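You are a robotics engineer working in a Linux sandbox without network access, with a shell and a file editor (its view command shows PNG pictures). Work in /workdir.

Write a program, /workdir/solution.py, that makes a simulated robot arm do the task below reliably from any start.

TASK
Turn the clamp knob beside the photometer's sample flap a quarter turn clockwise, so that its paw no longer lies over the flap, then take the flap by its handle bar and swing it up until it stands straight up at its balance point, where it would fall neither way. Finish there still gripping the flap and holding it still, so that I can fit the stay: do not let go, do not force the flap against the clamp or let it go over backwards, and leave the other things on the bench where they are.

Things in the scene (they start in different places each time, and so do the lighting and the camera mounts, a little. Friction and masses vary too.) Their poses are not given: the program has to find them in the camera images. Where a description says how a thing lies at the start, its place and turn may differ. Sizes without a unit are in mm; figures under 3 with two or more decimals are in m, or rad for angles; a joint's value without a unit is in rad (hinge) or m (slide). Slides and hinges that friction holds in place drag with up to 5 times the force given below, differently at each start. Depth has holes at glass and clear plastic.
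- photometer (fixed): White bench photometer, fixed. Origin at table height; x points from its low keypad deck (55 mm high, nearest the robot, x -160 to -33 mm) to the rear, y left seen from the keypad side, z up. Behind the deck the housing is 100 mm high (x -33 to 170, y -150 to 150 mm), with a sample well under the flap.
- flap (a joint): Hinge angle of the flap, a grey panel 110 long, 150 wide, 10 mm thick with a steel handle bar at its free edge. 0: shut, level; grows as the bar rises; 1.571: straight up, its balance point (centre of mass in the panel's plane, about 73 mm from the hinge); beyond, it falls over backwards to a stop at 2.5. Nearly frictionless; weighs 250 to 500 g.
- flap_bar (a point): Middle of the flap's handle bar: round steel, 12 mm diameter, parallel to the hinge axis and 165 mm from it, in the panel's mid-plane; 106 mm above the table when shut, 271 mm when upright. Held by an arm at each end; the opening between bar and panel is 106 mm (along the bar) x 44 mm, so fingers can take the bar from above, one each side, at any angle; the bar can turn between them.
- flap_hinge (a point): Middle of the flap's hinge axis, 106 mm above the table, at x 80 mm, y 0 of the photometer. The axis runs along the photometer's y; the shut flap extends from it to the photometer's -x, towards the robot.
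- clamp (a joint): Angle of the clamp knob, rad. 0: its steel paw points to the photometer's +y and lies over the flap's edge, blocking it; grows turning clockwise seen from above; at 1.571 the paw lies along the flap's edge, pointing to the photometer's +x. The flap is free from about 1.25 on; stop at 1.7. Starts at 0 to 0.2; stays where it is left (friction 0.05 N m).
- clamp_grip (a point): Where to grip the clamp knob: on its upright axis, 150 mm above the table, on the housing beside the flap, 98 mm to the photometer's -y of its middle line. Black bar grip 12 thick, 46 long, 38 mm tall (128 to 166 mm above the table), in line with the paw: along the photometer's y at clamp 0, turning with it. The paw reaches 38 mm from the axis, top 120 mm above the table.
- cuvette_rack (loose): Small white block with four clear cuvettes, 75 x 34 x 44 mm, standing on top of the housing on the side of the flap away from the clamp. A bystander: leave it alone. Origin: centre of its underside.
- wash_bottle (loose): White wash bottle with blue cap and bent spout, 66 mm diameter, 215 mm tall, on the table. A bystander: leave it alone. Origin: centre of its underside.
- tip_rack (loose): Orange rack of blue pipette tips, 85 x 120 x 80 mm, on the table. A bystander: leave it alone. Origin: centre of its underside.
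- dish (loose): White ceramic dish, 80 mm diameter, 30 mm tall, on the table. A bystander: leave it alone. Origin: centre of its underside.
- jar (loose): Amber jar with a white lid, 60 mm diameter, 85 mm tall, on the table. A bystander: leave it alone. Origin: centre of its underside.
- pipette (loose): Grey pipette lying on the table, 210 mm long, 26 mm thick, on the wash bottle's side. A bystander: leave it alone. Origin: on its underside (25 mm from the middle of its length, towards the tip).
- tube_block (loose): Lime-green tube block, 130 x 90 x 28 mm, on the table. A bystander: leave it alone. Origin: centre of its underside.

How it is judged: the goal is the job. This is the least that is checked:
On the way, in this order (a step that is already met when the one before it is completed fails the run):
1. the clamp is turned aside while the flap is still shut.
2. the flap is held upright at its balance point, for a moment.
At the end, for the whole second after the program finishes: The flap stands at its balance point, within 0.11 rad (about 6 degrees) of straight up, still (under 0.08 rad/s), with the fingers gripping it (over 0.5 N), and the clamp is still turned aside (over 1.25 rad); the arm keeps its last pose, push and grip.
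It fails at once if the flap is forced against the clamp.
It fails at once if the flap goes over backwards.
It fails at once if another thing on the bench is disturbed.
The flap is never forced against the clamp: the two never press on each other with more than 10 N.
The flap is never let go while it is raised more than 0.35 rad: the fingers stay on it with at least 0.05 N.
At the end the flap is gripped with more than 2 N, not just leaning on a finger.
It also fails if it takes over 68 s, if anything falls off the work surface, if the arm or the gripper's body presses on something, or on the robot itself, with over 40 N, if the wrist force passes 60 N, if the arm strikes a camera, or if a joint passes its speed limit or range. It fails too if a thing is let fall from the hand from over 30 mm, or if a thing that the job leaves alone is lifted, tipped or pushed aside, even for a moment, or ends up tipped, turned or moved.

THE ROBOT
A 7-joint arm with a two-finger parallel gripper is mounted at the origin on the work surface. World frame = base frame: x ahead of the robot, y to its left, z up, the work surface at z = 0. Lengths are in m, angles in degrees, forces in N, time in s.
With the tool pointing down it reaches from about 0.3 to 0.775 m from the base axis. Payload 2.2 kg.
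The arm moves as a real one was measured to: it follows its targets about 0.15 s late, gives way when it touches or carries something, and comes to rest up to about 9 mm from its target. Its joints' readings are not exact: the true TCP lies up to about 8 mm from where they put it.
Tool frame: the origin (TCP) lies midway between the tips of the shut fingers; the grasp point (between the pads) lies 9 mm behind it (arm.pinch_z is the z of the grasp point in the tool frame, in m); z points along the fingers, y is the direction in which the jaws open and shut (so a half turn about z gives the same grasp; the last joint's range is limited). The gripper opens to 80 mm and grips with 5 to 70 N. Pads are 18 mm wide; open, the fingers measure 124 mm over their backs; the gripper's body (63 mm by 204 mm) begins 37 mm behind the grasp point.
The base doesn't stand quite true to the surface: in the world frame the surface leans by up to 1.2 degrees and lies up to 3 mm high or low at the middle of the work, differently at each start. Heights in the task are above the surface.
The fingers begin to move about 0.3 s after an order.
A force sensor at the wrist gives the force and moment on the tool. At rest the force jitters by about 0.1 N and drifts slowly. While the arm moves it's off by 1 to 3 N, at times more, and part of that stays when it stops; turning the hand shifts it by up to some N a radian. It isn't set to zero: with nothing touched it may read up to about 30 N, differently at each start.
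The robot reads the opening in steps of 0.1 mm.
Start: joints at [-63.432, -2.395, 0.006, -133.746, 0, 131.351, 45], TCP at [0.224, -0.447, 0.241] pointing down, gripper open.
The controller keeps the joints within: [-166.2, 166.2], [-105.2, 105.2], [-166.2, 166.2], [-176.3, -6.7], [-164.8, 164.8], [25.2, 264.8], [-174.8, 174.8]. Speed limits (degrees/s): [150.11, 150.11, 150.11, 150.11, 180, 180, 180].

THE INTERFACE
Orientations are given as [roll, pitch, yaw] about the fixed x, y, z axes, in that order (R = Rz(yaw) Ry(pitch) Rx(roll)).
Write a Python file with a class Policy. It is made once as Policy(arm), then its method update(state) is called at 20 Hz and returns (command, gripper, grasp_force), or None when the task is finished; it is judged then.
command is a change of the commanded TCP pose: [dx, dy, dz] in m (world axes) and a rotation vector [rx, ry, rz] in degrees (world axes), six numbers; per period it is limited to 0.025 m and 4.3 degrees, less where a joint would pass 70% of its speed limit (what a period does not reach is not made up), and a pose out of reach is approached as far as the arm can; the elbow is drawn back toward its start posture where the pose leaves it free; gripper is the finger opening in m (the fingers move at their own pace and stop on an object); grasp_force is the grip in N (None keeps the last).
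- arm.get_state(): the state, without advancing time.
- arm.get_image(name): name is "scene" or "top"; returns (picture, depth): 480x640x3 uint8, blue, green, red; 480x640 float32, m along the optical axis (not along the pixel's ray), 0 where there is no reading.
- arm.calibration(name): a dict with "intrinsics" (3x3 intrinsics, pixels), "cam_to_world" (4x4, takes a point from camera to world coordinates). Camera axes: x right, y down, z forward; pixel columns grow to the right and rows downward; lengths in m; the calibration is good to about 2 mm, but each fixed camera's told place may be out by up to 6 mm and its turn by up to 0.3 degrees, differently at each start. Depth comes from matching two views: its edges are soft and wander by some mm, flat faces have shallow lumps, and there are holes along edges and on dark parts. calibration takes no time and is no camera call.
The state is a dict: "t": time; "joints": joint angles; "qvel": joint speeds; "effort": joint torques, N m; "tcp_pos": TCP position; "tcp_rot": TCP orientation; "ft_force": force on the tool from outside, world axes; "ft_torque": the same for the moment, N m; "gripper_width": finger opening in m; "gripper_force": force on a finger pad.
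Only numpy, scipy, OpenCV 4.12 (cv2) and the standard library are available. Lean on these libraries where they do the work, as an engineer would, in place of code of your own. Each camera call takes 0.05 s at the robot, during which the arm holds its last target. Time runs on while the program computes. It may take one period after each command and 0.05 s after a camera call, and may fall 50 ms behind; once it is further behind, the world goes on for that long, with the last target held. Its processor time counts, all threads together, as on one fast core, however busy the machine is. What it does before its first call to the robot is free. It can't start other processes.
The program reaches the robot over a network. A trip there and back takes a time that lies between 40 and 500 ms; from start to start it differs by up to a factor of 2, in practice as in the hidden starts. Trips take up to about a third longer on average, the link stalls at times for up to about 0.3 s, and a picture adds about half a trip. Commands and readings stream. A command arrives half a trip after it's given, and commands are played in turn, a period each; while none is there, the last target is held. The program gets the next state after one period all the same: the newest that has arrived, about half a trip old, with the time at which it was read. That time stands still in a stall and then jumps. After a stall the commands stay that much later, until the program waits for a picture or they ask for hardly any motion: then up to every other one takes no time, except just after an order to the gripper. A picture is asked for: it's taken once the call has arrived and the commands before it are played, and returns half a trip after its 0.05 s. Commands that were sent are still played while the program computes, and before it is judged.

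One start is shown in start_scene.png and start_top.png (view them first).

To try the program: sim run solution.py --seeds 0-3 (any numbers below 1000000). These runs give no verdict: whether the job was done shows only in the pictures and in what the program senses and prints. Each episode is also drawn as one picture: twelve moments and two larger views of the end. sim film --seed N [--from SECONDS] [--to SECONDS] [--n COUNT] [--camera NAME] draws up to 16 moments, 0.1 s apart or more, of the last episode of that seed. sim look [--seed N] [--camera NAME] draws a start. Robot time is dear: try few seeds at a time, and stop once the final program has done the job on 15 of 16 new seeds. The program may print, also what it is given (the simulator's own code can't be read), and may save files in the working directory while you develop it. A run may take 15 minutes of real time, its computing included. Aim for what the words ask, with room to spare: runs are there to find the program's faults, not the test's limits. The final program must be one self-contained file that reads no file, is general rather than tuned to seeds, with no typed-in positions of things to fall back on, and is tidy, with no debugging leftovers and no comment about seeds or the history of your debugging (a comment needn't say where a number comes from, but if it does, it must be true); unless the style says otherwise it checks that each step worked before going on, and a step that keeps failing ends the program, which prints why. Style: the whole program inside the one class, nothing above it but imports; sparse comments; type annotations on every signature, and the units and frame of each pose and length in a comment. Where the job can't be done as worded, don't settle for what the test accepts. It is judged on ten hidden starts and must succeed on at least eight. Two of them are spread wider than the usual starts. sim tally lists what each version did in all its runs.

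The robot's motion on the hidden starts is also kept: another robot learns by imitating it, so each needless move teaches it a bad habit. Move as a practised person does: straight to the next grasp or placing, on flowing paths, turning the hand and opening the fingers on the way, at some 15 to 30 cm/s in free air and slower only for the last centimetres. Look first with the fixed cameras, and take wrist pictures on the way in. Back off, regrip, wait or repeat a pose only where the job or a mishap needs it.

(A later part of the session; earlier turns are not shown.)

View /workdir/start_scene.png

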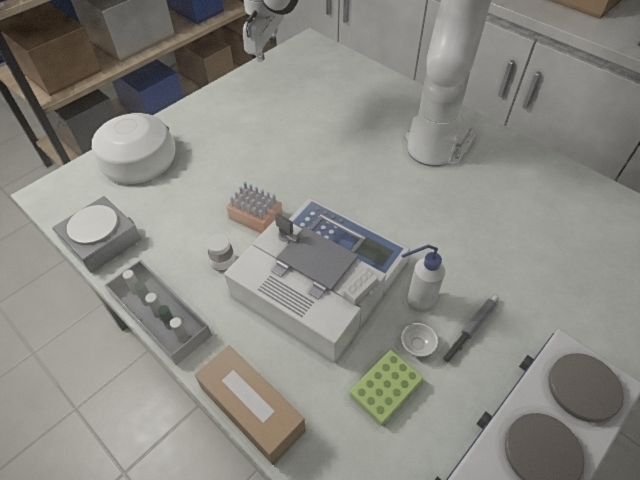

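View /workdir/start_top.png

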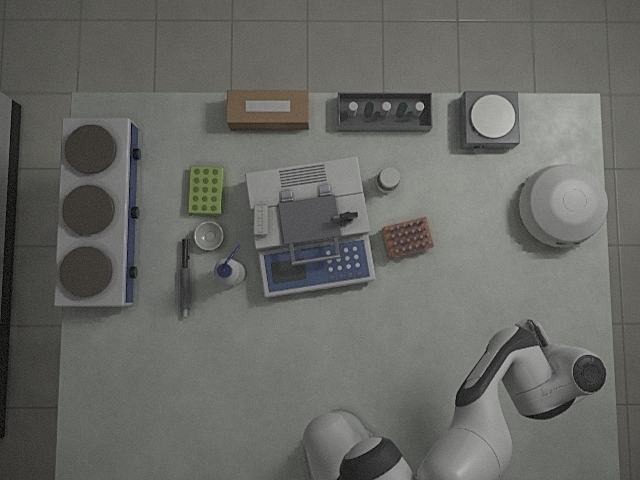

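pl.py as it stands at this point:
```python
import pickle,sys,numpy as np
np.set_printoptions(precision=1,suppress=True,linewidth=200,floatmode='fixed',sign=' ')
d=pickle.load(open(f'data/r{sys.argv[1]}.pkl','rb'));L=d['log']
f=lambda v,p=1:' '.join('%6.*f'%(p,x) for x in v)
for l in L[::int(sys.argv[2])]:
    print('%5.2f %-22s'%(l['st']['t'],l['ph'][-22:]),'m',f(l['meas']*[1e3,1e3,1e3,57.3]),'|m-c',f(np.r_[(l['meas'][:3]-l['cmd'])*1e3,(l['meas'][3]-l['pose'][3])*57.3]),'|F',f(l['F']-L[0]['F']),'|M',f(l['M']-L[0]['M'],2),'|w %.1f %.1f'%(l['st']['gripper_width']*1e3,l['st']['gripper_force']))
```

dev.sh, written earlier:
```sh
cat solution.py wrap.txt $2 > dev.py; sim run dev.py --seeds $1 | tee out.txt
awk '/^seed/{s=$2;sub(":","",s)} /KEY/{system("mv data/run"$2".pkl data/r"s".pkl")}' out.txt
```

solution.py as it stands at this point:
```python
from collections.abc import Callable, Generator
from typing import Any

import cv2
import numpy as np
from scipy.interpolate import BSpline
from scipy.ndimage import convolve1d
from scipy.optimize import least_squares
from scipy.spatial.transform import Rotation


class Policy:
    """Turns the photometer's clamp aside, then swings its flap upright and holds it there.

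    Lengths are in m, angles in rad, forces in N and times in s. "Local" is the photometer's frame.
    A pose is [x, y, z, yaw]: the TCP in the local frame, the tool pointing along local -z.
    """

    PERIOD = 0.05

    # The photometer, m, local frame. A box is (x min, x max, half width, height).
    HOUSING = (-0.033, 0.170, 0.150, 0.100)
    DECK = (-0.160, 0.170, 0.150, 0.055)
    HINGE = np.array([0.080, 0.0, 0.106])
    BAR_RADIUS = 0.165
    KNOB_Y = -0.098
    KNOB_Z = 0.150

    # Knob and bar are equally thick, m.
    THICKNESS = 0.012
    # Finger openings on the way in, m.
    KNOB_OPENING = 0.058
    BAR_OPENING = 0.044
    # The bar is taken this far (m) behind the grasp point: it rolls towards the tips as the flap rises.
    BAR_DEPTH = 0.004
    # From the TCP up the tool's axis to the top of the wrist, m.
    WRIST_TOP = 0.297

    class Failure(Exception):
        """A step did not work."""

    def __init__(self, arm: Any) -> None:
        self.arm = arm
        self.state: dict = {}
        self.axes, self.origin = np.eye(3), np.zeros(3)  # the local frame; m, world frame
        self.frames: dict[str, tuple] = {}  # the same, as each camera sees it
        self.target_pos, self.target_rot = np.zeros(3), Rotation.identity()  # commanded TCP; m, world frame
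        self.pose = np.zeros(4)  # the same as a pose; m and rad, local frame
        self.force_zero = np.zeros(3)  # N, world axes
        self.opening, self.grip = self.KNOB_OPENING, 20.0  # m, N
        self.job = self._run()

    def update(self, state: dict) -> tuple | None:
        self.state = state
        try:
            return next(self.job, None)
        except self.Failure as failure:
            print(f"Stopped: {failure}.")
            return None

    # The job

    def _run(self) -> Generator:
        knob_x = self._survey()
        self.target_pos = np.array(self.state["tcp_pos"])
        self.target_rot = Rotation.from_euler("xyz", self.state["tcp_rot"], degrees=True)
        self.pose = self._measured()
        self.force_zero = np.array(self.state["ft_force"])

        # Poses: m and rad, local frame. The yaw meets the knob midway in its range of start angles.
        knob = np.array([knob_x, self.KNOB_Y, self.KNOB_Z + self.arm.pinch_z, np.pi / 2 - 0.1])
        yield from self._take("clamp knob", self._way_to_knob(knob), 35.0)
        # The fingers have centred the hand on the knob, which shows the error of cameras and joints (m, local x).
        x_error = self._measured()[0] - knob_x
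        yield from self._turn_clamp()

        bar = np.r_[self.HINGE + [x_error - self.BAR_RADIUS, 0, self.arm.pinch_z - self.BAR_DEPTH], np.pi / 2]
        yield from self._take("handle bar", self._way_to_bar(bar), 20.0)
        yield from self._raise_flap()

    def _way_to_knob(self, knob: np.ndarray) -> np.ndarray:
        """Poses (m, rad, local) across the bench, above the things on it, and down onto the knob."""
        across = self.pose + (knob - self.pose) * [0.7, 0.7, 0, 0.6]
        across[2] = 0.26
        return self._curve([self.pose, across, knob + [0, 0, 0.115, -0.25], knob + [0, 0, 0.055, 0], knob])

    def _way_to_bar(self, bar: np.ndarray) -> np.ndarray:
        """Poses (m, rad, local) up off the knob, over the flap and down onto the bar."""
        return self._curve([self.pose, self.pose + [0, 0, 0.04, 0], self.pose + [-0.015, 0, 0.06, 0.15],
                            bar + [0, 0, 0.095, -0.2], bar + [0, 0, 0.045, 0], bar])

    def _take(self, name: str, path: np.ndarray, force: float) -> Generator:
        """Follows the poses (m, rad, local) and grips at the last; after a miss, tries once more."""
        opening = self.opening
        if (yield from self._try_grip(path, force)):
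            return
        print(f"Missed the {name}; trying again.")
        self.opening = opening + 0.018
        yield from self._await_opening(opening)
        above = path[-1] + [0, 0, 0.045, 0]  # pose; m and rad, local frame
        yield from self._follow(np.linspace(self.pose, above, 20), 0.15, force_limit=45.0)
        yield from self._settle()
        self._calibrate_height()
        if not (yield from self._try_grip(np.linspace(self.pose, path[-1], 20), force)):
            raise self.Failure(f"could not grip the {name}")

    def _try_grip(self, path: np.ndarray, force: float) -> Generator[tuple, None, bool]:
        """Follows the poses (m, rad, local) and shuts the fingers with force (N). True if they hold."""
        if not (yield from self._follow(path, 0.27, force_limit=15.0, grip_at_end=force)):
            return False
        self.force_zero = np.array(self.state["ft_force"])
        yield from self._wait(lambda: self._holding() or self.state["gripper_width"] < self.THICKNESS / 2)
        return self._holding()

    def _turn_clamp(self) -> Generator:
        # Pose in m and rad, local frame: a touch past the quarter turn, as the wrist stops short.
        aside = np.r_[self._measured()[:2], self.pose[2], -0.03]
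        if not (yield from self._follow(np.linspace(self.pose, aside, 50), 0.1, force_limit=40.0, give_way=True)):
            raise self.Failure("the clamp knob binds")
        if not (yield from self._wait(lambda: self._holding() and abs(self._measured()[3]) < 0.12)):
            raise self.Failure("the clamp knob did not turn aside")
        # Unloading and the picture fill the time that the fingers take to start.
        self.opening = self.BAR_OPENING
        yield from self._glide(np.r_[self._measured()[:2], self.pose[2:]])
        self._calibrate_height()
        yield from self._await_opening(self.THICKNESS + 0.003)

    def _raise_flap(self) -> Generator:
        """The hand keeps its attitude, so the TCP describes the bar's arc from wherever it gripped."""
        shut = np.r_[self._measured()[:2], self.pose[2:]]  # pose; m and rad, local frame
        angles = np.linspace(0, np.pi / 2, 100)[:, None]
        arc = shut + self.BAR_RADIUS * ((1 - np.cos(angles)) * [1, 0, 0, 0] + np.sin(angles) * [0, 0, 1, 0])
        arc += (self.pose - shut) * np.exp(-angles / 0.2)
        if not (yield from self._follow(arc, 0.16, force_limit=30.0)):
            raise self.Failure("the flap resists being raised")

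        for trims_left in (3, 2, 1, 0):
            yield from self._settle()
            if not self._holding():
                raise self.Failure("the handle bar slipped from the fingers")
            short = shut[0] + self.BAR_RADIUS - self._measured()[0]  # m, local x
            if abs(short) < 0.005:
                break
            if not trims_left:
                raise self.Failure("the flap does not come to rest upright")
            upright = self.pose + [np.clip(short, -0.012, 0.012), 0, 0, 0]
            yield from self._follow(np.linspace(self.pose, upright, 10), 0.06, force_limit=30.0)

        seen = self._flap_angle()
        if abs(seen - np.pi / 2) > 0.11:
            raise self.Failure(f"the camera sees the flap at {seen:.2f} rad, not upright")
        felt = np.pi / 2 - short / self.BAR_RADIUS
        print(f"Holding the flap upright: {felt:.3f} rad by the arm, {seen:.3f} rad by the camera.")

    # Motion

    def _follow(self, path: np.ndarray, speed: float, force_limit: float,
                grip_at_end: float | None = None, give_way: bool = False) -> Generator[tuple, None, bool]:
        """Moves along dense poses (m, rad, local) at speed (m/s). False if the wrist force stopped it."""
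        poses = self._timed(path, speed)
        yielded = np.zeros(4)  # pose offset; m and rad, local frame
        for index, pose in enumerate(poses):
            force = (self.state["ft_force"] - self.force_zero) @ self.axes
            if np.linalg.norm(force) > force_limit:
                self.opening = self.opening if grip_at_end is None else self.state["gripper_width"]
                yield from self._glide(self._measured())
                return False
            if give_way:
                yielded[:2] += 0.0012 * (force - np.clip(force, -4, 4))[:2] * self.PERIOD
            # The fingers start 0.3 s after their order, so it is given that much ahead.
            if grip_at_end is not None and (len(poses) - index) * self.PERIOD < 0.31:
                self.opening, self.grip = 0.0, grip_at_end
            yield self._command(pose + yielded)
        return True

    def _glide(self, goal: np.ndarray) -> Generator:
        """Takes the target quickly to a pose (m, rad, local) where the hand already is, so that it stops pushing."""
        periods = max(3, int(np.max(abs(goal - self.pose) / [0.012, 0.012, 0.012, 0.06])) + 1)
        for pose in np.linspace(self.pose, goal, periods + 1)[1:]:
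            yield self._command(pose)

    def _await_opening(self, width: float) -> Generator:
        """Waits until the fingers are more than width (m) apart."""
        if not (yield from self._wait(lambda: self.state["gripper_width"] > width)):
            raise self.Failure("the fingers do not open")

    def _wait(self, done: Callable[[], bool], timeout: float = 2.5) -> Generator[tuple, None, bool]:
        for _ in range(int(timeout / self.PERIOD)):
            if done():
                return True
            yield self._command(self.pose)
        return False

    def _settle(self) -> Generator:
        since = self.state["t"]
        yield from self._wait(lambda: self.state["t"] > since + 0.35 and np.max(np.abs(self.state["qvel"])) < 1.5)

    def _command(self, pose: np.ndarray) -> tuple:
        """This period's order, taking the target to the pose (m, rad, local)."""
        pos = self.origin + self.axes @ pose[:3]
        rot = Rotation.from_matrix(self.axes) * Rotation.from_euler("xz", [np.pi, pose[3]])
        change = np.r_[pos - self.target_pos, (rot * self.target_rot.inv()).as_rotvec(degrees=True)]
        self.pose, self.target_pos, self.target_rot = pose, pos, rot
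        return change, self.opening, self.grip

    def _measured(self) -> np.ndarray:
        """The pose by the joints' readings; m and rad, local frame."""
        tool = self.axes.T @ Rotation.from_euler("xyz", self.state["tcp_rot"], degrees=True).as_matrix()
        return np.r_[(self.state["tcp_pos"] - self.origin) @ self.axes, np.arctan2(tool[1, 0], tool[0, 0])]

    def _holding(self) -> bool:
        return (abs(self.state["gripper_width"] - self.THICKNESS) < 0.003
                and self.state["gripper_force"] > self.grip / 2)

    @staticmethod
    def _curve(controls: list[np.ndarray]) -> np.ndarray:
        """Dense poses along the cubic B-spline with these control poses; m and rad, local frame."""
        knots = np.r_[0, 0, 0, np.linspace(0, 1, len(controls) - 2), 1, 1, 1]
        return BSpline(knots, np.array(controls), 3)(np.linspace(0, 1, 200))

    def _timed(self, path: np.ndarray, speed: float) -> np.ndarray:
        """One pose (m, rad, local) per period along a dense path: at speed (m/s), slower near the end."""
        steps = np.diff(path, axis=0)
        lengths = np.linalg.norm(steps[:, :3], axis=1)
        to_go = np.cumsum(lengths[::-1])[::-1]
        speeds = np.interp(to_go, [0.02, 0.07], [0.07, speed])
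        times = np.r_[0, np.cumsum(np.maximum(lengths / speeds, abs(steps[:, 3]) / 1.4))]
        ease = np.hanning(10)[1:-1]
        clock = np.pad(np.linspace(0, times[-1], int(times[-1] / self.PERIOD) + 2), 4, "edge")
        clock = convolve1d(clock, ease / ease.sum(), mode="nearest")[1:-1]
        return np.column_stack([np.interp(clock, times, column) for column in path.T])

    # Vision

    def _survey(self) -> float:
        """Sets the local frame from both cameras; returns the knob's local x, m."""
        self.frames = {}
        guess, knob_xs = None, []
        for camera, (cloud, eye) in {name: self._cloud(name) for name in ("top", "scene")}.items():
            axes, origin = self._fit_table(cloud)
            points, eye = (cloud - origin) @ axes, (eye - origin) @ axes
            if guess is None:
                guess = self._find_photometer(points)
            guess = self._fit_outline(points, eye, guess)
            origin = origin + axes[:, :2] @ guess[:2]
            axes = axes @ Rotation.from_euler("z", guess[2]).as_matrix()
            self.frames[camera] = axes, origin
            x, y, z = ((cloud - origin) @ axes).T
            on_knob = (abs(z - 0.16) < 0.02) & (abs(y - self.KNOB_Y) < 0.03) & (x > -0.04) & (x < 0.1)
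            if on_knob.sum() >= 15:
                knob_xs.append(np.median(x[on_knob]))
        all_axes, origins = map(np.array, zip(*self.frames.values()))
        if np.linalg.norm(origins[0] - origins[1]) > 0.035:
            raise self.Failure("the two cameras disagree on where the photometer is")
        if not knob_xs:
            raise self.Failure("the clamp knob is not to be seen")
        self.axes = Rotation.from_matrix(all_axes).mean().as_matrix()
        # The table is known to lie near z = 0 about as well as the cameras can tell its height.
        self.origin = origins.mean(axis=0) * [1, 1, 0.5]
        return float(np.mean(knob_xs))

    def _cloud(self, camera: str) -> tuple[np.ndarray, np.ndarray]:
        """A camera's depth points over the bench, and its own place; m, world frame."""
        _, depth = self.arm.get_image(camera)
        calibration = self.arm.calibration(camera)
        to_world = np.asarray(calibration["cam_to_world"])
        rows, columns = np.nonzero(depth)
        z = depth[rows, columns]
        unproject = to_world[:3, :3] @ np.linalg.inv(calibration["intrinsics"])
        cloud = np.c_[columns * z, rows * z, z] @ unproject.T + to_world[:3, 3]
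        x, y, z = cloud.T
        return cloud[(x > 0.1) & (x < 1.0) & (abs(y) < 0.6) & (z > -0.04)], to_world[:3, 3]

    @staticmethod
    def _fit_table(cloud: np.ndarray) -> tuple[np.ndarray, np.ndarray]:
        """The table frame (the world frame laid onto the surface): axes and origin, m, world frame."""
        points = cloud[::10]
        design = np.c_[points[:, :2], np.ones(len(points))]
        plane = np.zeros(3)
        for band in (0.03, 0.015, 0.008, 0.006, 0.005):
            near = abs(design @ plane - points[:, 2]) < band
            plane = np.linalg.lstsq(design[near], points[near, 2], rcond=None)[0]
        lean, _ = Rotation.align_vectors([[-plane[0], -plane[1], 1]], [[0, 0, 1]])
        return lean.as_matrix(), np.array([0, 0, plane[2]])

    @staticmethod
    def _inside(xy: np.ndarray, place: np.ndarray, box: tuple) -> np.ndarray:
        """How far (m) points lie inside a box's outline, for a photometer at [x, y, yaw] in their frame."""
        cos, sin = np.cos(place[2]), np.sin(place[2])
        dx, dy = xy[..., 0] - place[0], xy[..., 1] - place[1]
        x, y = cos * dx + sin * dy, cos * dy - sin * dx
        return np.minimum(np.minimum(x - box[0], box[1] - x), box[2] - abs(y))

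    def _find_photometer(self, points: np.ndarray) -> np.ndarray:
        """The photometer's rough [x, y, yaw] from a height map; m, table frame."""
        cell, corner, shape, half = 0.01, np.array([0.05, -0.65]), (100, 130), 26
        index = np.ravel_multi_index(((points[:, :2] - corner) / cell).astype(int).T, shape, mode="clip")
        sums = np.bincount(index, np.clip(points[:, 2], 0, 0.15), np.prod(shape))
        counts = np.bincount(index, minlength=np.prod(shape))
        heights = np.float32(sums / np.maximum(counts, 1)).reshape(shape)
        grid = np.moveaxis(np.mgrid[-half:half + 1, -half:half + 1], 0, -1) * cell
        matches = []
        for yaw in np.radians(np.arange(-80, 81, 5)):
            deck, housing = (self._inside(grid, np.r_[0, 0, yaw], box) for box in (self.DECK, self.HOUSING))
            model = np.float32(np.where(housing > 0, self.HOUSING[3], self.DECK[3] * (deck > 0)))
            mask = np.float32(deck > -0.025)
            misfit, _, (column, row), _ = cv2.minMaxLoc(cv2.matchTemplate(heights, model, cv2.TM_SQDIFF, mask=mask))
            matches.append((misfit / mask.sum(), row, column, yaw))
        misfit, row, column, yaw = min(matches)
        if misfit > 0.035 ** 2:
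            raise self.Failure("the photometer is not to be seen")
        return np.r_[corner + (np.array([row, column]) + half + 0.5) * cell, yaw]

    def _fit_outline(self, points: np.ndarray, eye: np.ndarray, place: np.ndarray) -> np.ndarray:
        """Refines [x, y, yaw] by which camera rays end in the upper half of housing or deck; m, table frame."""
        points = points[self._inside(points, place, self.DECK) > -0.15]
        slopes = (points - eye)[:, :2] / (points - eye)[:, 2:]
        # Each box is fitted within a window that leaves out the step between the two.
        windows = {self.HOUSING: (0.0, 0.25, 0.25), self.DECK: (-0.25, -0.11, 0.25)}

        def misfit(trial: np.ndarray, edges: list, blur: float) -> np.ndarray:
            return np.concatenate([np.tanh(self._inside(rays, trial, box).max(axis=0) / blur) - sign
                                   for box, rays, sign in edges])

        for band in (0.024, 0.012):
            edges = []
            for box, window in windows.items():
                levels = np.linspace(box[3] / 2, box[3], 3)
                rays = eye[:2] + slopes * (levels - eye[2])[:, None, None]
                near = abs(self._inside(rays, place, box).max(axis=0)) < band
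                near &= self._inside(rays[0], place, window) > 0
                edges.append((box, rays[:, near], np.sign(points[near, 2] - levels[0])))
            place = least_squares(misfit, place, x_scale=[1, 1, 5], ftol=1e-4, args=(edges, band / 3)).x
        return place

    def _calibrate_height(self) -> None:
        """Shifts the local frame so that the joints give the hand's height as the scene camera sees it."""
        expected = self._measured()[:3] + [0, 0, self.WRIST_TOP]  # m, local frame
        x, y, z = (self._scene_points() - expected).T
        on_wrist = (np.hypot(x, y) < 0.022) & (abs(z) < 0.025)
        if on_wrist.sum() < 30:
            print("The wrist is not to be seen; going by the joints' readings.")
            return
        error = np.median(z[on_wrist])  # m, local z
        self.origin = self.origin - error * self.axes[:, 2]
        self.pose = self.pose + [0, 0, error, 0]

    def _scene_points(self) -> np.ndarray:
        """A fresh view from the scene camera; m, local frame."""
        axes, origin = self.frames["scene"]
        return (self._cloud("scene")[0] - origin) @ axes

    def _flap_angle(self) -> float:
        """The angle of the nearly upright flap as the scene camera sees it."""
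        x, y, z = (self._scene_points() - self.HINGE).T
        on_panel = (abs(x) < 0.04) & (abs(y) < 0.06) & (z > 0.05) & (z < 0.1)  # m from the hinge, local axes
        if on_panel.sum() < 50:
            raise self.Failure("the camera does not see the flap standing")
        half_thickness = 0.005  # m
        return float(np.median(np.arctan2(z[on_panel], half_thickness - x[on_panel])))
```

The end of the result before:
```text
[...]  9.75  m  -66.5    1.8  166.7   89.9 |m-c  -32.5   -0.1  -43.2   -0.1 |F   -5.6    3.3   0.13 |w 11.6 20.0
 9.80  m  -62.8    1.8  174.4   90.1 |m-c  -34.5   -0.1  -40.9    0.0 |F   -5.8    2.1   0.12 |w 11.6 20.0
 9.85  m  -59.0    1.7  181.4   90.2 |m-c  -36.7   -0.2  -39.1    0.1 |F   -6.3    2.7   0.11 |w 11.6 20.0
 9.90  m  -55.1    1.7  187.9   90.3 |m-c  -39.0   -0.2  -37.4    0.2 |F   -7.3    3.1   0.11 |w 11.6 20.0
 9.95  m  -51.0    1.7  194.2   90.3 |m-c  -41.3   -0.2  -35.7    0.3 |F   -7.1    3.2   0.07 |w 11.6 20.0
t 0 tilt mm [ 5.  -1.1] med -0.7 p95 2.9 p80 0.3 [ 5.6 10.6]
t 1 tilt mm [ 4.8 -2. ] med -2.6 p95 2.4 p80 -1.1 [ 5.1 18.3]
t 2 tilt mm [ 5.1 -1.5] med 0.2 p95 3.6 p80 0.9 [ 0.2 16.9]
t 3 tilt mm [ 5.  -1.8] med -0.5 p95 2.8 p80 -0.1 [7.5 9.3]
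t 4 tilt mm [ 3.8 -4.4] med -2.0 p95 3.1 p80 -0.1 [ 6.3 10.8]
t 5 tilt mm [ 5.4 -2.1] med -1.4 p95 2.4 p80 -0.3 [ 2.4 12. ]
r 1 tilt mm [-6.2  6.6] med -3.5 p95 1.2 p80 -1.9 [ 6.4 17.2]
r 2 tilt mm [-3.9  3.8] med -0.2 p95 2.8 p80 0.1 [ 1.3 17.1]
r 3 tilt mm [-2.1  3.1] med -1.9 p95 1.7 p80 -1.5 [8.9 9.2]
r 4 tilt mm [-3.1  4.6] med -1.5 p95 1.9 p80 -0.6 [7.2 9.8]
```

```bash
cd /workdir; python3 pl.py 1 1 | awk '$1>=10' | cut -c1-6,29-; python3 pl.py 3 2 | awk '$1>=9.4' | cut -c1-6,29-
```

```text
10.00  m  -46.3    1.6  200.7   90.5 |m-c  -43.3   -0.3  -33.5    0.5 |F   -3.2    3.6   -0.5 |M   0.07   1.04   0.05 |w 11.6 20.0
10.05  m  -40.9    1.6  207.6   90.6 |m-c  -44.7   -0.3  -30.5    0.6 |F    0.3    2.5   -0.5 |M  -0.07   0.51   0.03 |w 11.6 20.0
10.10  m  -35.0    1.7  214.3   90.7 |m-c  -45.8   -0.3  -27.4    0.7 |F    0.7    1.7   -2.2 |M  -0.18   0.36   0.03 |w 11.6 20.0
10.15  m  -29.2    1.6  220.3   90.8 |m-c  -47.1   -0.3  -24.6    0.8 |F   -1.2    1.5   -0.1 |M  -0.20   0.45   0.01 |w 11.6 20.0
10.20  m  -23.5    1.6  225.6   90.8 |m-c  -48.2   -0.3  -22.0    0.8 |F   -1.9    2.4    0.2 |M  -0.21   0.63   0.01 |w 11.6 20.0
10.25  m  -17.8    1.6  230.4   90.8 |m-c  -48.9   -0.4  -19.5    0.8 |F   -2.5    1.9    0.5 |M  -0.21   0.77   0.02 |w 11.6 20.0
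10.30  m  -11.9    1.5  235.0   90.8 |m-c  -48.9   -0.4  -16.7    0.8 |F   -1.4    0.3    0.2 |M  -0.24   0.84   0.01 |w 11.6 20.0
10.35  m   -5.7    1.5  239.4   90.8 |m-c  -48.1   -0.5  -13.8    0.8 |F   -2.7    0.9    1.1 |M  -0.27   0.88   0.01 |w 11.6 20.0
10.40  m    0.8    1.5  243.6   90.8 |m-c  -46.6   -0.5  -10.8    0.8 |F   -2.9    1.2    0.7 |M  -0.30   0.90   0.01 |w 11.5 20.0
10.45  m    7.5    1.4  247.5   90.8 |m-c  -44.6   -0.5   -7.9    0.8 |F   -3.5    1.5    3.7 |M  -0.32   0.92   0.01 |w 11.5 20.0
10.50  m   14.2    1.4  251.0   90.8 |m-c  -42.1   -0.5   -5.1    0.8 |F   -2.4    1.1    2.3 |M  -0.35   0.92   0.00 |w 11.3 20.0
10.55  m   20.8    1.3  254.0   90.7 |m-c  -39.5   -0.6   -2.7    0.7 |F   -4.5    0.3    3.6 |M  -0.33   1.04   0.02 |w 11.3 20.3
10.60  m   26.9    1.3  256.6   90.7 |m-c  -36.9   -0.6   -0.5    0.7 |F   -2.0    1.2    4.0 |M  -0.34   0.93   0.00 |w 11.2 20.5
10.65  m   32.8    1.3  258.7   90.7 |m-c  -34.4   -0.6    1.3    0.7 |F   -3.2    1.1    4.3 |M  -0.33   0.89   0.01 |w 11.2 20.6
10.70  m   38.4    1.2  260.6   90.7 |m-c  -32.3   -0.7    2.8    0.7 |F   -3.8    1.1    6.5 |M  -0.34   0.88   0.00 |w 11.0 20.7
10.75  m   43.6    1.2  262.1   90.7 |m-c  -30.5   -0.7    4.1    0.7 |F   -3.3    1.7    5.7 |M  -0.34   0.85   0.01 |w 10.9 20.7
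10.80  m   48.4    1.2  263.3   90.7 |m-c  -28.7   -0.7    5.2    0.7 |F   -3.7    2.7    6.6 |M  -0.33   0.80   0.01 |w 10.9 20.7
10.85  m   52.9    1.2  264.3   90.7 |m-c  -26.6   -0.8    6.2    0.7 |F   -3.4    2.8    7.9 |M  -0.33   0.74   0.01 |w 10.7 20.7
10.90  m   57.1    1.1  265.2   90.7 |m-c  -24.2   -0.8    7.0    0.7 |F   -2.6    1.9    8.3 |M  -0.33   0.71   0.00 |w 10.6 20.7
10.95  m   61.0    1.1  265.9   90.7 |m-c  -21.3   -0.8    7.7    0.6 |F   -2.1    2.1    8.6 |M  -0.34   0.66   0.01 |w 10.4 20.5
11.00  m   64.7    1.1  266.5   90.6 |m-c  -17.9   -0.8    8.3    0.6 |F   -2.4    0.7    8.0 |M  -0.35   0.58   0.00 |w 10.4 20.3
11.05  m   68.4    1.1  266.9   90.6 |m-c  -14.4   -0.8    8.7    0.6 |F   -2.9    1.6    8.8 |M  -0.34   0.53  -0.00 |w 10.3 20.3
11.10  m   71.8    1.0  267.3   90.6 |m-c  -11.0   -0.9    9.1    0.6 |F   -2.3    1.5    8.5 |M  -0.35   0.49  -0.01 |w 10.1 20.3
11.15  m   74.9    1.0  267.5   90.6 |m-c   -7.9   -0.9    9.3    0.6 |F   -1.3    1.2    8.2 |M  -0.33   0.43  -0.00 |w 10.1 20.4
11.20  m   77.5    1.0  267.7   90.6 |m-c   -5.3   -0.9    9.5    0.6 |F   -1.6    1.7    9.6 |M  -0.31   0.38  -0.01 |w 10.0 20.4
11.25  m   79.5    1.0  267.8   90.6 |m-c   -3.3   -0.9    9.6    0.6 |F   -1.0    1.5    9.4 |M  -0.30   0.35  -0.01 |w 10.0 20.4
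11.30  m   80.9    1.0  267.8   90.6 |m-c   -1.9   -0.9    9.6    0.6 |F   -1.5    1.9    9.1 |M  -0.27   0.33  -0.01 |w 10.0 20.4
11.35  m   81.7    1.0  267.9   90.6 |m-c   -1.1   -0.9    9.7    0.6 |F   -0.9    2.1    9.0 |M  -0.26   0.32  -0.01 |w 9.8 20.3
11.40  m   82.1    1.0  267.9   90.6 |m-c   -0.7   -0.9    9.7    0.6 |F   -0.9    1.6    8.8 |M  -0.25   0.32  -0.01 |w 9.8 20.3
11.45  m   82.2    1.0  267.9   90.6 |m-c   -0.6   -0.9    9.7    0.6 |F   -1.1    1.6    8.8 |M  -0.24   0.32  -0.01 |w 9.8 20.3
11.50  m   82.2    1.0  267.9   90.6 |m-c   -0.6   -0.9    9.7    0.6 |F   -1.2    1.7    8.7 |M  -0.24   0.32  -0.01 |w 9.8 20.3
 9.49  m  -68.8    3.4  164.5   90.3 |m-c  -28.4   -0.5  -39.6    0.3 |F   -5.7    0.5    0.6 |M   0.37   1.28  -0.01 |w 11.6 20.0
 9.59  m  -61.5    3.3  179.5   90.7 |m-c  -32.2   -0.6  -35.8    0.7 |F   -7.1    0.8    1.1 |M   0.35   1.47  -0.05 |w 11.6 20.0
 9.69  m  -53.8    3.1  192.3   90.8 |m-c  -36.6   -0.9  -33.0    0.8 |F   -8.2    0.0    2.1 |M   0.36   1.75  -0.06 |w 11.6 20.0
 9.79  m  -44.7    2.9  204.9   90.8 |m-c  -40.5   -1.0  -29.2    0.8 |F   -7.9    1.8    1.6 |M   0.30   1.73  -0.06 |w 11.6 20.0
 9.89  m  -32.9    2.8  218.3   90.8 |m-c  -42.6   -1.1  -23.3    0.8 |F   -1.6   -2.5   -2.4 |M  -0.23   0.58  -0.06 |w 11.6 20.0
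 9.99  m  -20.2    2.7  230.0   90.8 |m-c  -43.9   -1.3  -17.6    0.8 |F   -2.2   -2.7   -4.2 |M  -0.46   0.60  -0.08 |w 11.6 20.0
10.09  m   -8.1    2.5  239.2   90.7 |m-c  -44.0   -1.5  -12.5    0.7 |F   -3.3   -1.8   -0.6 |M  -0.35   0.98  -0.06 |w 11.6 20.0
10.19  m    4.8    2.3  247.2   90.7 |m-c  -41.6   -1.6   -7.1    0.7 |F   -4.0   -2.2    1.1 |M  -0.45   1.06  -0.05 |w 11.6 20.0
10.29  m   17.9    2.2  254.0   90.7 |m-c  -37.4   -1.8   -2.1    0.7 |F   -4.9   -4.2    4.2 |M  -0.50   1.12  -0.05 |w 11.6 20.0
10.39  m   30.0    2.0  258.9   90.6 |m-c  -32.8   -2.0    1.7    0.6 |F   -3.9   -1.6    4.0 |M  -0.51   1.16  -0.05 |w 11.6 20.0
10.49  m   40.6    1.9  262.3   90.6 |m-c  -29.1   -2.1    4.6    0.6 |F   -5.7   -2.3    6.6 |M  -0.52   1.12  -0.05 |w 11.6 20.0
10.59  m   49.8    1.8  264.7   90.6 |m-c  -26.2   -2.2    6.6    0.6 |F   -4.3   -3.0    6.6 |M  -0.53   1.06  -0.04 |w 11.5 20.0
10.69  m   57.9    1.7  266.3   90.6 |m-c  -22.3   -2.2    8.1    0.6 |F   -3.9   -3.0    7.3 |M  -0.56   0.99  -0.04 |w 11.5 20.0
10.79  m   65.3    1.7  267.4   90.6 |m-c  -16.4   -2.3    9.2    0.5 |F   -3.9   -2.5    7.5 |M  -0.60   0.90  -0.05 |w 11.5 20.0
10.89  m   71.9    1.6  268.1   90.5 |m-c   -9.9   -2.3    9.9    0.5 |F   -3.0   -3.1    7.9 |M  -0.60   0.79  -0.05 |w 11.3 20.2
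10.99  m   76.6    1.5  268.4   90.5 |m-c   -5.1   -2.4   10.2    0.5 |F   -2.4   -3.0   10.5 |M  -0.51   0.76  -0.04 |w 11.3 20.5
11.09  m   78.8    1.5  268.4   90.6 |m-c   -2.9   -2.5   10.2    0.5 |F   -2.7   -2.7    9.3 |M  -0.48   0.74  -0.06 |w 11.3 20.3
11.19  m   79.3    1.5  268.5   90.6 |m-c   -2.4   -2.5   10.3    0.5 |F   -2.3   -2.1    9.0 |M  -0.39   0.72  -0.05 |w 11.3 20.3
11.29  m   79.2    1.5  268.4   90.6 |m-c   -2.5   -2.5   10.2    0.5 |F   -2.6   -2.2    8.7 |M  -0.38   0.71  -0.05 |w 11.3 20.3
```

```bash
cd /workdir; cat > edit.py <<'E'
s=open('solution.py').read()
def rep(a,b):
    global s
    assert s.count(a)==1,a
    s=s.replace(a,b)
rep("WRIST_TOP = 0.297","WRIST_TOP = 0.299")
rep("BAR_DEPTH = 0.004","BAR_DEPTH = 0.007")
rep('''        expected = self._measured()[:3] + [0, 0, self.WRIST_TOP]  # m, local frame''','''        expected = self._measured()[:3] - self.WRIST_TOP * self._tool_axes()[:, 2]  # m, local frame''')
rep("< 0.022) & (abs(z) < 0.025)","< 0.05) & (abs(z) < 0.025)")
rep("on_wrist.sum() < 30","on_wrist.sum() < 200")
rep("np.median(z[on_wrist])","np.percentile(z[on_wrist], 95)")
rep('''        tool = self.axes.T @ Rotation.from_euler("xyz", self.state["tcp_rot"], degrees=True).as_matrix()
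''','''        tool = self._tool_axes()
''')
rep('''    def _holding(''','''    def _tool_axes(self) -> np.ndarray:
        """The tool's axes as columns, local frame."""
        return self.axes.T @ Rotation.from_euler("xyz", self.state["tcp_rot"], degrees=True).as_matrix()

    def _holding(''')
s=s[:s.index("        on_panel = ")]+'''        on_panel = (abs(x) < 0.04) & (abs(y) < 0.08) & (z > 0.06) & (z < 0.115)  # m from the hinge, local axes
        if on_panel.sum() < 40:
            raise self.Failure("the camera does not see the flap standing")
        # The face in view lies 5 mm off the panel's mid-plane, towards the camera; m, local x.
        eye = (np.asarray(self.arm.calibration("scene")["cam_to_world"])[:3, 3] - self.origin) @ self.axes
        face = np.interp(eye[0] - self.HINGE[0], [-0.15, 0.15], [-0.005, 0.005])
        return float(np.median(np.arctan2(z[on_panel], face - x[on_panel])))
'''
open('solution.py','w').write(s)
E
python3 edit.py
for d in 0.010 0.013; do echo "Policy.BAR_DEPTH=$d" > deep.txt; bash dev.sh 3 deep.txt | grep -v -E "KEY|drawn|printed"; python3 sm.py 3; done
bash dev.sh 1 | grep -v -E "KEY|drawn|printed"; python3 sm.py 1
```

```text
seed 3: ran (13.12 s, 0.13 s of it while the program computed)
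  peaks (forces smoothed over 0.04 s; joint_speed as a share of its limit): {'wrist_N': 9.67, 'joint_speed': 0.41}
    Holding the flap upright: 1.556 rad by the arm, 1.539 rad by the camera.
1 run
3 at [584. -12.] yaw  22 dz -1.6 turn dxy [ 4. -5.] clamp 1.57 depth 15.4->10.5 w 11.6-11.6 gmin 20 Fsw 9 slope 1.534 trims 0
seed 3: ran (13.01 s, 0.13 s of it while the program computed)
  peaks (forces smoothed over 0.04 s; joint_speed as a share of its limit): {'wrist_N': 9.67, 'joint_speed': 0.41}
    Stopped: the handle bar slipped from the fingers.
1 run
3 at [584. -12.] yaw  22 dz -1.6 turn dxy [ 4. -5.] clamp 1.57 depth 18.6->23.7 w 0.4-10.6 gmin 0 Fsw 10 slope 1.551 trims 0
seed 1: ran (13.53 s, 0.13 s of it while the program computed)
  peaks (forces smoothed over 0.04 s; joint_speed as a share of its limit): {'wrist_N': 14.39, 'joint_speed': 0.41}
    Holding the flap upright: 1.559 rad by the arm, 1.541 rad by the camera.
1 run
1 at [554.  -9.] yaw  11 dz -2.5 turn dxy [ 13. -14.] clamp 1.57 depth 12.6->8.4 w 11.6-11.8 gmin 20 Fsw 10 slope 1.541 trims 0
```

```bash
cd /workdir; cat > edit.py <<'E'
s=open('solution.py').read()
def rep(a,b):
    global s
    assert s.count(a)==1,a
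    s=s.replace(a,b)
rep('''        return self._holding()
''','''        # A narrower grip is on the edges of the pads, and would slip.
        return self._holding() and self.state["gripper_width"] > self.THICKNESS - 0.001
''')
rep("        angles = np.linspace(0, np.pi / 2, 100)[:, None]\n","        angles = np.linspace(0, np.pi / 2 + 0.015, 100)[:, None]  # the arm stops a little short\n")
open('solution.py','w').write(s)
E
python3 edit.py
cat > f1.txt <<'E'
_k=Policy._way_to_knob;_b=Policy._way_to_bar
Policy._way_to_knob=lambda s,g:_k(s,g+[-.021,0,0,0])
Policy._way_to_bar=lambda s,g:_b(s,g+[-.017,0,0,0])
E
bash dev.sh 5 f1.txt | grep -v -E "KEY|drawn|printed"; python3 sm.py 5;python3 pl.py 5 3 | tail -n +17 | cut -c1-122,145-
```

```text
seed 5: ran (20.78 s, 0.13 s of it while the program computed)
  peaks (forces smoothed over 0.04 s; joint_speed as a share of its limit): {'wrist_N': 37.71, 'joint_speed': 0.43}
    Missed the clamp knob; trying again.
    Missed the handle bar; trying again.
    Holding the flap upright: 1.575 rad by the arm, 1.555 rad by the camera.
1 run
5 at [505. 106.] yaw  -3 dz -1.3 turn dxy [-0.  1.] clamp 1.57 depth 8.6->10.5 w 11.6-11.8 gmin 19 Fsw 18 slope 1.551 trims 0
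 2.89 take/_try_grip/_follow m  -37.4 -107.4  227.5   69.6 |m-c  -15.2   -9.2   59.1  -14.0 |F    1.3   -1.5    0.6 |M   08.1 0.0
 3.04 take/_try_grip/_follow m  -31.8  -97.1  193.9   77.7 |m-c   -9.6    1.0   37.2   -6.4 |F    1.0   -1.2   -1.2 |M   08.1 0.0
 3.19 ry_grip/_follow/_glide m  -27.6  -97.4  168.0   81.1 |m-c   -3.6    0.4   12.1   -2.1 |F  -22.8   -1.9   60.3 |M  -07.9 32.4
 3.34 e/_await_opening/_wait m  -25.3  -98.3  168.2   82.2 |m-c    2.3   -1.0    0.2    1.2 |F   -7.7   -2.7   17.3 |M  -07.9 8.5
 3.49 e/_await_opening/_wait m  -25.3  -98.5  168.4   82.4 |m-c    2.3   -1.1    0.4    1.3 |F   -5.4   -2.0    8.8 |M  -07.9 4.5
 3.64 e/_await_opening/_wait m  -25.6  -98.2  168.5   81.9 |m-c    2.0   -0.9    0.5    0.9 |F   -1.0   -1.6    4.4 |M  -07.9 2.3
 3.79 _take/_follow          m  -25.7  -98.1  168.5   81.8 |m-c    1.9   -0.7    0.4    0.7 |F   -7.8   -1.4    9.2 |M   09.5 4.6
 3.94 _take/_follow          m  -28.6  -97.4  168.7   81.8 |m-c   -1.8    0.1   -2.2    0.2 |F   -4.3   -1.1    4.6 |M   02.6 2.0
 4.09 _take/_follow          m  -28.6  -98.3  168.6   81.7 |m-c   -4.1   -0.6   -9.9   -1.2 |F    0.1   -1.9    0.2 |M  -05.9 0.0
 4.24 _take/_follow          m  -28.1  -98.8  168.9   81.6 |m-c   -5.6   -0.9  -16.0   -2.4 |F    0.6   -1.8   -0.1 |M  -06.0 0.0
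 4.39 _take/_follow          m  -23.3  -98.0  173.1   82.0 |m-c   -1.1    0.0  -13.1   -2.3 |F    0.8   -1.6    0.7 |M  -06.0 0.0
 4.54 _take/_settle/_wait    m  -18.5  -98.2  179.2   82.8 |m-c    3.6   -0.2   -7.0   -1.4 |F   -0.0   -2.1    0.2 |M  -06.0 0.0
 4.69 _take/_settle/_wait    m  -18.2  -98.5  181.5   83.3 |m-c    3.9   -0.5   -4.7   -1.0 |F    0.6   -1.6    0.3 |M  -06.0 0.0
 4.84 _take/_settle/_wait    m  -18.4  -98.3  181.4   83.4 |m-c    3.7   -0.3   -4.8   -0.9 |F    0.4   -1.7    0.1 |M  -06.0 0.0
 4.99 _take/_settle/_wait    m  -18.4  -98.3  181.4   83.4 |m-c    3.7   -0.3   -4.8   -0.8 |F    0.4   -1.8   -0.0 |M  -06.0 0.0
 5.14 _take/_settle/_wait    m  -18.4  -98.4  181.4   83.4 |m-c    3.7   -0.4   -4.8   -0.8 |F    0.6   -1.7    0.1 |M  -06.0 0.0
 5.29 _take/_settle/_wait    m  -18.4  -98.4  181.4   83.4 |m-c    3.7   -0.4   -4.8   -0.8 |F    0.5   -1.7    0.0 |M  -06.0 0.0
 5.44 _take/_settle/_wait    m  -18.4  -98.4  181.4   83.4 |m-c    3.7   -0.4   -4.8   -0.8 |F    0.6   -1.7    0.1 |M  -06.0 0.0
 5.59 _take/_settle/_wait    m  -18.4  -98.4  181.4   83.4 |m-c    3.7   -0.4   -4.8   -0.8 |F    0.6   -1.8    0.1 |M  -06.0 0.0
 5.74 _take/_settle/_wait    m  -18.4  -98.4  181.4   83.4 |m-c    3.7   -0.4   -4.8   -0.8 |F    0.6   -1.8    0.0 |M  -06.0 0.0
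 5.89 _take/_settle/_wait    m  -18.4  -98.4  181.4   83.4 |m-c    3.7   -0.4   -4.8   -0.8 |F    0.7   -1.9    0.1 |M  -06.0 0.0
 6.04 _take/_settle/_wait    m  -18.4  -98.4  181.4   83.4 |m-c    3.7   -0.4   -4.8   -0.8 |F    0.8   -1.9    0.1 |M  -06.0 0.0
 6.19 _take/_settle/_wait    m  -18.4  -98.4  181.4   83.4 |m-c    3.7   -0.4   -4.8   -0.8 |F    0.7   -1.9    0.1 |M  -06.0 0.0
 6.34 _take/_settle/_wait    m  -18.4  -98.4  181.4   83.4 |m-c    3.7   -0.4   -4.8   -0.8 |F    0.7   -1.8    0.1 |M  -06.0 0.0
 6.49 _take/_settle/_wait    m  -18.4  -98.5  181.4   83.4 |m-c    3.7   -0.5   -4.8   -0.8 |F    0.7   -1.8    0.1 |M  -06.0 0.0
 6.64 _take/_settle/_wait    m  -18.4  -98.5  181.4   83.4 |m-c    3.7   -0.5   -4.8   -0.8 |F    0.6   -1.8    0.1 |M  -06.0 0.0
 6.79 take/_try_grip/_follow m  -18.5  -98.5  179.3   83.5 |m-c    3.7   -0.5   -4.6   -0.8 |F    0.7   -1.8   -0.1 |M  -06.0 0.0
 7.15 take/_try_grip/_follow m  -18.4  -98.4  179.3   83.5 |m-c    3.7   -0.4    2.0   -0.8 |F    0.7   -1.7    0.1 |M  -06.0 0.0
 7.30 take/_try_grip/_follow m  -18.5  -98.5  179.3   83.5 |m-c    3.7   -0.5   15.7   -0.8 |F    0.7   -1.9    0.1 |M  -06.0 0.0
 7.45 take/_try_grip/_follow m  -20.4  -98.6  177.4   83.5 |m-c    1.7   -0.6   24.3   -0.8 |F    0.5   -2.4    0.9 |M  -06.0 0.0
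 7.60 take/_try_grip/_follow m  -25.9  -98.7  167.5   83.5 |m-c   -3.8   -0.7   23.2   -0.8 |F   -0.1   -2.0   -0.2 |M  -06.0 0.0
 7.75 take/_try_grip/_follow m  -26.6  -98.6  155.5   83.5 |m-c   -4.4   -0.6   14.2   -0.8 |F    0.2   -1.3   -0.5 |M  -06.0 0.0
 7.90 _take/_try_grip/_wait  m  -25.9  -98.5  145.7   83.4 |m-c   -3.8   -0.5    4.5   -0.8 |F    1.1   -1.3   -0.3 |M  -06.0 0.0
 8.05 _take/_try_grip/_wait  m  -25.4  -98.5  141.6   83.4 |m-c   -3.3   -0.5    0.4   -0.8 |F    0.8   -1.4   -0.4 |M  -09.8 0.0
 8.20 _take/_try_grip/_wait  m  -20.1  -99.3  141.3   83.5 |m-c    2.0   -1.3    0.1   -0.8 |F    9.5   -2.3   -4.5 |M  -05.4 4.7
 8.35 _take/_try_grip/_wait  m  -13.1 -100.2  140.9   83.5 |m-c    9.1   -2.2   -0.3   -0.8 |F   17.1   -3.0   -8.1 |M  -00.6 8.2
 8.50 _take/_try_grip/_wait  m   -6.7 -101.6  140.7   83.5 |m-c   15.4   -3.6   -0.5   -0.8 |F   20.9   -4.6   -9.4 |M  -05.6 10.4
 8.65 _turn_clamp/_follow    m    0.0 -102.7  140.6   83.4 |m-c   21.4   -4.7   -0.6   -0.8 |F   15.7   -3.8    0.9 |M  -01.9 35.1
 8.80 _turn_clamp/_follow    m   -0.0 -102.7  140.6   83.4 |m-c   18.5   -4.4   -0.6    2.8 |F   15.3   -5.2   -0.4 |M  -01.9 35.1
 8.95 _turn_clamp/_follow    m   -0.0 -102.7  140.6   83.4 |m-c   14.0   -3.9   -0.6   12.8 |F   15.0   -4.9    0.0 |M  -01.9 35.1
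 9.10 _turn_clamp/_follow    m    0.1 -102.7  140.7   81.6 |m-c    9.5   -3.3   -0.5   22.8 |F   11.9   -4.1   -0.3 |M  -01.9 35.1
 9.25 _turn_clamp/_follow    m    0.1 -102.7  140.8   74.1 |m-c    5.4   -2.7   -0.4   27.0 |F    9.6   -3.6   -0.6 |M  -01.9 35.1
 9.40 _turn_clamp/_follow    m   -0.0 -102.6  140.9   63.6 |m-c    1.4   -2.0   -0.3   28.2 |F    8.5   -1.7   -4.3 |M  -01.9 35.1
 9.55 _turn_clamp/_follow    m   -0.1 -102.6  140.9   52.3 |m-c   -1.9   -1.3   -0.3   28.6 |F    5.0   -1.8   -2.9 |M   01.9 35.0
 9.70 _turn_clamp/_follow    m   -0.1 -102.4  140.9   40.8 |m-c   -4.9   -0.4   -0.3   28.8 |F    1.8   -0.2   -0.5 |M   01.9 35.0
 9.85 _turn_clamp/_follow    m   -0.1 -102.3  140.9   29.1 |m-c   -7.5    0.3   -0.3   27.2 |F   -1.5   -0.4   -0.3 |M   01.9 35.0
10.00 _turn_clamp/_follow    m   -0.0 -102.0  140.9   17.5 |m-c   -8.3    0.7   -0.3   19.1 |F   -4.7    0.7    0.3 |M   01.9 35.0
10.15 _turn_clamp/_wait      m    0.0 -101.8  141.0    7.3 |m-c   -8.2    0.9   -0.2    9.1 |F   -5.8    1.2    0.9 |M   01.9 35.0
10.30 _turn_clamp/_glide     m    0.0 -101.7  141.0    2.0 |m-c    0.0    0.1   -0.2    3.7 |F   -6.0    1.4   -0.5 |M   01.9 35.0
10.66 p/_await_opening/_wait m   -0.3 -101.8  141.3   -0.3 |m-c   -0.3    0.0   -0.4    1.4 |F   -0.7   -0.5   -0.5 |M  -04.0 0.0
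10.81 take/_try_grip/_follow m   -0.2 -102.9  141.3   -0.6 |m-c   -0.2   -1.2   -6.2    1.1 |F    0.0   -0.7    0.1 |M  -07.6 0.0
10.96 take/_try_grip/_follow m   -0.2 -103.0  141.3   -0.7 |m-c    3.2   -2.1  -34.1   -1.1 |F   -0.2   -0.5    0.6 |M  -01.6 0.0
11.11 take/_try_grip/_follow m    1.4 -102.8  143.0   -0.7 |m-c   20.8  -12.5  -49.8  -12.7 |F    0.0   -0.2   -1.1 |M  -04.0 0.0
11.26 take/_try_grip/_follow m    4.4 -101.1  161.5    0.3 |m-c   39.1  -25.4  -32.9  -23.6 |F   -0.2   -0.1   -1.2 |M  -04.0 0.0
11.41 take/_try_grip/_follow m   -5.9  -91.3  188.4    8.2 |m-c   43.5  -31.3   -4.7  -27.7 |F    0.5   -1.3    2.3 |M  -04.0 0.0
11.56 take/_try_grip/_follow m  -26.6  -74.7  193.5   19.3 |m-c   36.9  -30.6    4.0  -28.6 |F   -0.8   -0.7    0.6 |M  -04.0 0.0
11.71 take/_try_grip/_follow m  -45.4  -58.6  188.5   31.1 |m-c   31.4  -30.1    5.3  -28.8 |F   -0.3   -2.5    1.0 |M  -04.0 0.0
11.86 take/_try_grip/_follow m  -60.3  -43.6  184.5   43.0 |m-c   28.6  -29.4   11.8  -28.9 |F   -0.3   -3.4    1.0 |M  -04.0 0.0
12.01 take/_try_grip/_follow m  -74.3  -28.4  179.3   55.1 |m-c   24.0  -25.3   29.8  -28.7 |F    0.5   -1.3    0.4 |M   04.0 0.0
12.16 take/_try_grip/_follow m  -87.8  -14.5  169.7   67.1 |m-c   12.8  -14.1   45.9  -21.4 |F    0.4   -1.4    2.0 |M   04.0 0.0
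12.31 take/_try_grip/_follow m -101.2   -5.1  154.0   78.6 |m-c   -0.3   -5.0   44.6  -11.0 |F   -1.2    0.9    0.8 |M   04.0 0.0
12.46 take/_try_grip/_follow m -107.6   -3.0  129.9   85.3 |m-c   -6.7   -3.0   30.9   -4.7 |F   -0.1   -1.2   -0.5 |M   04.0 0.0
12.61 ry_grip/_follow/_glide m -107.0   -3.3  111.1   87.8 |m-c   -4.1   -2.2   11.8   -1.5 |F   -9.1   -4.0   24.5 |M  -04.0 14.3
12.76 e/_await_opening/_wait m -106.9   -3.3  111.1   88.5 |m-c    0.1   -0.1   -0.0    0.8 |F  -10.5   -6.9   23.6 |M  -14.0 12.2
12.91 e/_await_opening/_wait m -106.9   -3.5  111.6   88.6 |m-c    0.1   -0.3    0.5    0.8 |F   -5.8   -3.9   11.3 |M  -04.0 5.7
13.06 e/_await_opening/_wait m -106.2   -4.0  112.1   88.5 |m-c    0.7   -0.8    1.0    0.7 |F   -0.9   -1.2    2.0 |M   09.4 0.9
13.21 _take/_follow          m -107.7   -4.0  111.7   88.6 |m-c   -0.8   -0.8    0.5    0.8 |F   -9.0   -1.4    9.6 |M   05.3 4.8
13.36 _take/_follow          m -113.0   -3.8  112.4   88.8 |m-c   -6.8   -1.0   -1.8    0.7 |F   -5.1   -1.3    4.4 |M   08.5 2.3
13.51 _take/_follow          m -111.3   -4.5  113.3   88.6 |m-c   -7.1   -2.7   -8.6   -0.2 |F    0.4   -2.2   -0.1 |M  -01.9 0.0
13.66 _take/_follow          m -109.3   -4.2  114.5   88.6 |m-c   -7.2   -3.5  -15.8   -1.0 |F    0.2   -2.1   -0.4 |M  -02.0 0.0
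13.81 _take/_follow          m -104.0   -2.4  118.0   88.6 |m-c   -3.0   -2.3  -16.8   -1.4 |F    0.6   -2.0   -0.5 |M   02.0 0.0
13.96 _take/_settle/_wait    m  -98.7   -0.5  123.4   88.7 |m-c    2.1   -0.5  -11.8   -1.3 |F    0.7   -1.4    0.4 |M  -02.0 0.0
14.11 _take/_settle/_wait    m  -97.2    0.2  129.0   88.9 |m-c    3.7    0.2   -6.2   -1.1 |F   -0.1   -1.4    0.3 |M  -02.0 0.0
14.26 _take/_settle/_wait    m  -97.5    0.2  130.7   89.0 |m-c    3.4    0.2   -4.5   -1.0 |F    0.5   -1.6   -0.0 |M  -02.0 0.0
14.62 take/_try_grip/_follow m  -97.7    0.1  130.8   89.1 |m-c    3.2    0.1   -3.3   -0.9 |F    0.4   -1.5   -0.2 |M  -02.0 0.0
14.78 take/_try_grip/_follow m  -97.7    0.2  130.8   89.1 |m-c    3.2    0.2    7.7   -0.9 |F    0.3   -1.6   -0.2 |M  -02.0 0.0
14.93 take/_try_grip/_follow m  -97.7    0.1  130.8   89.1 |m-c    3.1    0.1   21.4   -0.9 |F    0.7   -1.7    0.1 |M  -02.0 0.0
15.07 take/_try_grip/_follow m -101.6   -1.2  126.4   89.1 |m-c   -0.7   -1.2   27.3   -0.9 |F    0.5   -0.4    0.8 |M  -02.0 0.0
15.22 take/_try_grip/_follow m -105.1   -2.6  114.6   89.1 |m-c   -4.2   -2.6   22.9   -0.9 |F   -1.0   -2.0    0.3 |M  -02.0 0.0
15.38 take/_try_grip/_follow m -105.8   -3.0  101.8   89.2 |m-c   -4.9   -3.0   11.6   -0.8 |F    0.8   -1.2   -0.7 |M   02.0 0.0
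15.53 _take/_try_grip/_wait  m -106.1   -3.2   93.1   89.2 |m-c   -5.2   -3.2    2.9   -0.8 |F   -0.2   -1.2   -1.0 |M   02.0 0.0
15.68 _take/_try_grip/_wait  m -101.1   -3.1   92.6   89.1 |m-c   -0.3   -3.1    2.4   -0.9 |F    7.8   -5.3   -2.0 |M  -01.2 3.7
15.82 _take/_try_grip/_wait  m  -93.8   -3.4   94.6   89.0 |m-c    7.0   -3.4    4.4   -1.0 |F   13.3   -4.9   -2.3 |M  -06.5 6.3
15.97 _take/_try_grip/_wait  m  -86.4   -3.6   96.4   89.0 |m-c   14.5   -3.6    6.2   -1.0 |F   18.1   -5.9   -2.2 |M  -01.6 9.2
16.12 _raise_flap/_follow    m  -81.4   -3.8   96.7   89.0 |m-c   18.9   -3.7    5.5   -1.0 |F   18.6   -4.1   -2.0 |M  -01.8 19.9
16.27 _raise_flap/_follow    m  -81.5   -3.9   95.8   89.1 |m-c   13.3   -2.8   -5.8   -0.9 |F   18.4   -4.1   -2.5 |M  -01.8 19.9
16.43 _raise_flap/_follow    m  -81.3   -3.8   95.9   89.2 |m-c    4.3   -1.5  -26.3   -0.8 |F   15.3   -4.9   -2.4 |M  -01.8 19.8
16.57 _raise_flap/_follow    m  -80.9   -3.8   97.0   89.2 |m-c   -4.7   -0.7  -46.8   -0.8 |F    6.6   -5.4   -4.1 |M  -01.8 19.8
16.73 _raise_flap/_follow    m  -79.9   -3.9  108.6   89.3 |m-c  -14.6   -0.5  -56.3   -0.7 |F   -0.8   -6.0   -3.9 |M  -01.8 19.9
16.88 _raise_flap/_follow    m  -76.2   -4.1  131.4   89.4 |m-c  -23.7   -0.5  -53.4   -0.6 |F   -4.3   -6.2   -2.2 |M  -01.6 20.1
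17.02 _raise_flap/_follow    m  -68.0   -4.4  156.9   89.4 |m-c  -30.7   -0.7  -46.0   -0.6 |F   -4.4   -4.6    1.7 |M  -01.6 20.1
17.18 _raise_flap/_follow    m  -57.1   -4.6  179.2   89.4 |m-c  -37.2   -0.9  -39.7   -0.6 |F   -3.5   -6.4    0.4 |M  -01.6 20.1
17.32 _raise_flap/_follow    m  -43.9   -4.9  198.8   89.4 |m-c  -43.5   -1.1  -33.5   -0.6 |F   -7.5   -6.6    4.3 |M  -01.6 20.1
17.48 _raise_flap/_follow    m  -26.1   -5.2  218.5   89.3 |m-c  -46.9   -1.4  -24.3   -0.7 |F    0.1   -4.2   -2.9 |M  -01.6 20.0
17.62 _raise_flap/_follow    m   -7.9   -5.4  233.5   89.3 |m-c  -47.9   -1.7  -15.8   -0.7 |F   -2.9   -5.3    0.1 |M  -01.6 20.0
17.77 _raise_flap/_follow    m   11.6   -5.8  245.5   89.3 |m-c  -43.6   -2.0   -7.2   -0.7 |F   -2.7   -3.8   -0.1 |M  -01.6 20.0
17.93 _raise_flap/_follow    m   31.2   -6.0  253.7   89.3 |m-c  -35.9   -2.2   -0.7   -0.7 |F   -1.4   -5.6    2.6 |M  -01.6 20.0
18.07 _raise_flap/_follow    m   47.8   -6.2  257.8   89.3 |m-c  -29.5   -2.4    2.7   -0.7 |F   -1.1   -5.5    4.4 |M  -01.6 20.0
18.23 _raise_flap/_follow    m   61.1   -6.3  259.7   89.3 |m-c  -23.5   -2.5    4.5   -0.7 |F   -2.4   -5.3    5.2 |M  -01.6 20.0
18.38 _raise_flap/_follow    m   71.9   -6.4  260.5   89.3 |m-c  -14.2   -2.6    5.4   -0.7 |F   -1.6   -4.6    5.2 |M  -01.6 20.0
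18.52 ise_flap/_settle/_wait m   80.5   -6.5  260.6   89.3 |m-c   -5.6   -2.8    5.4   -0.7 |F    0.3   -5.9    5.1 |M  -01.6 20.0
18.68 ise_flap/_settle/_wait m   84.1   -6.5  260.5   89.3 |m-c   -1.9   -2.8    5.3   -0.7 |F   -0.7   -5.3    5.8 |M  -01.6 20.0
18.82                        m   84.3   -6.5  260.5   89.3 |m-c   -1.8   -2.8    5.4   -0.7 |F   -0.8   -5.4    5.5 |M  -01.6 20.0
```

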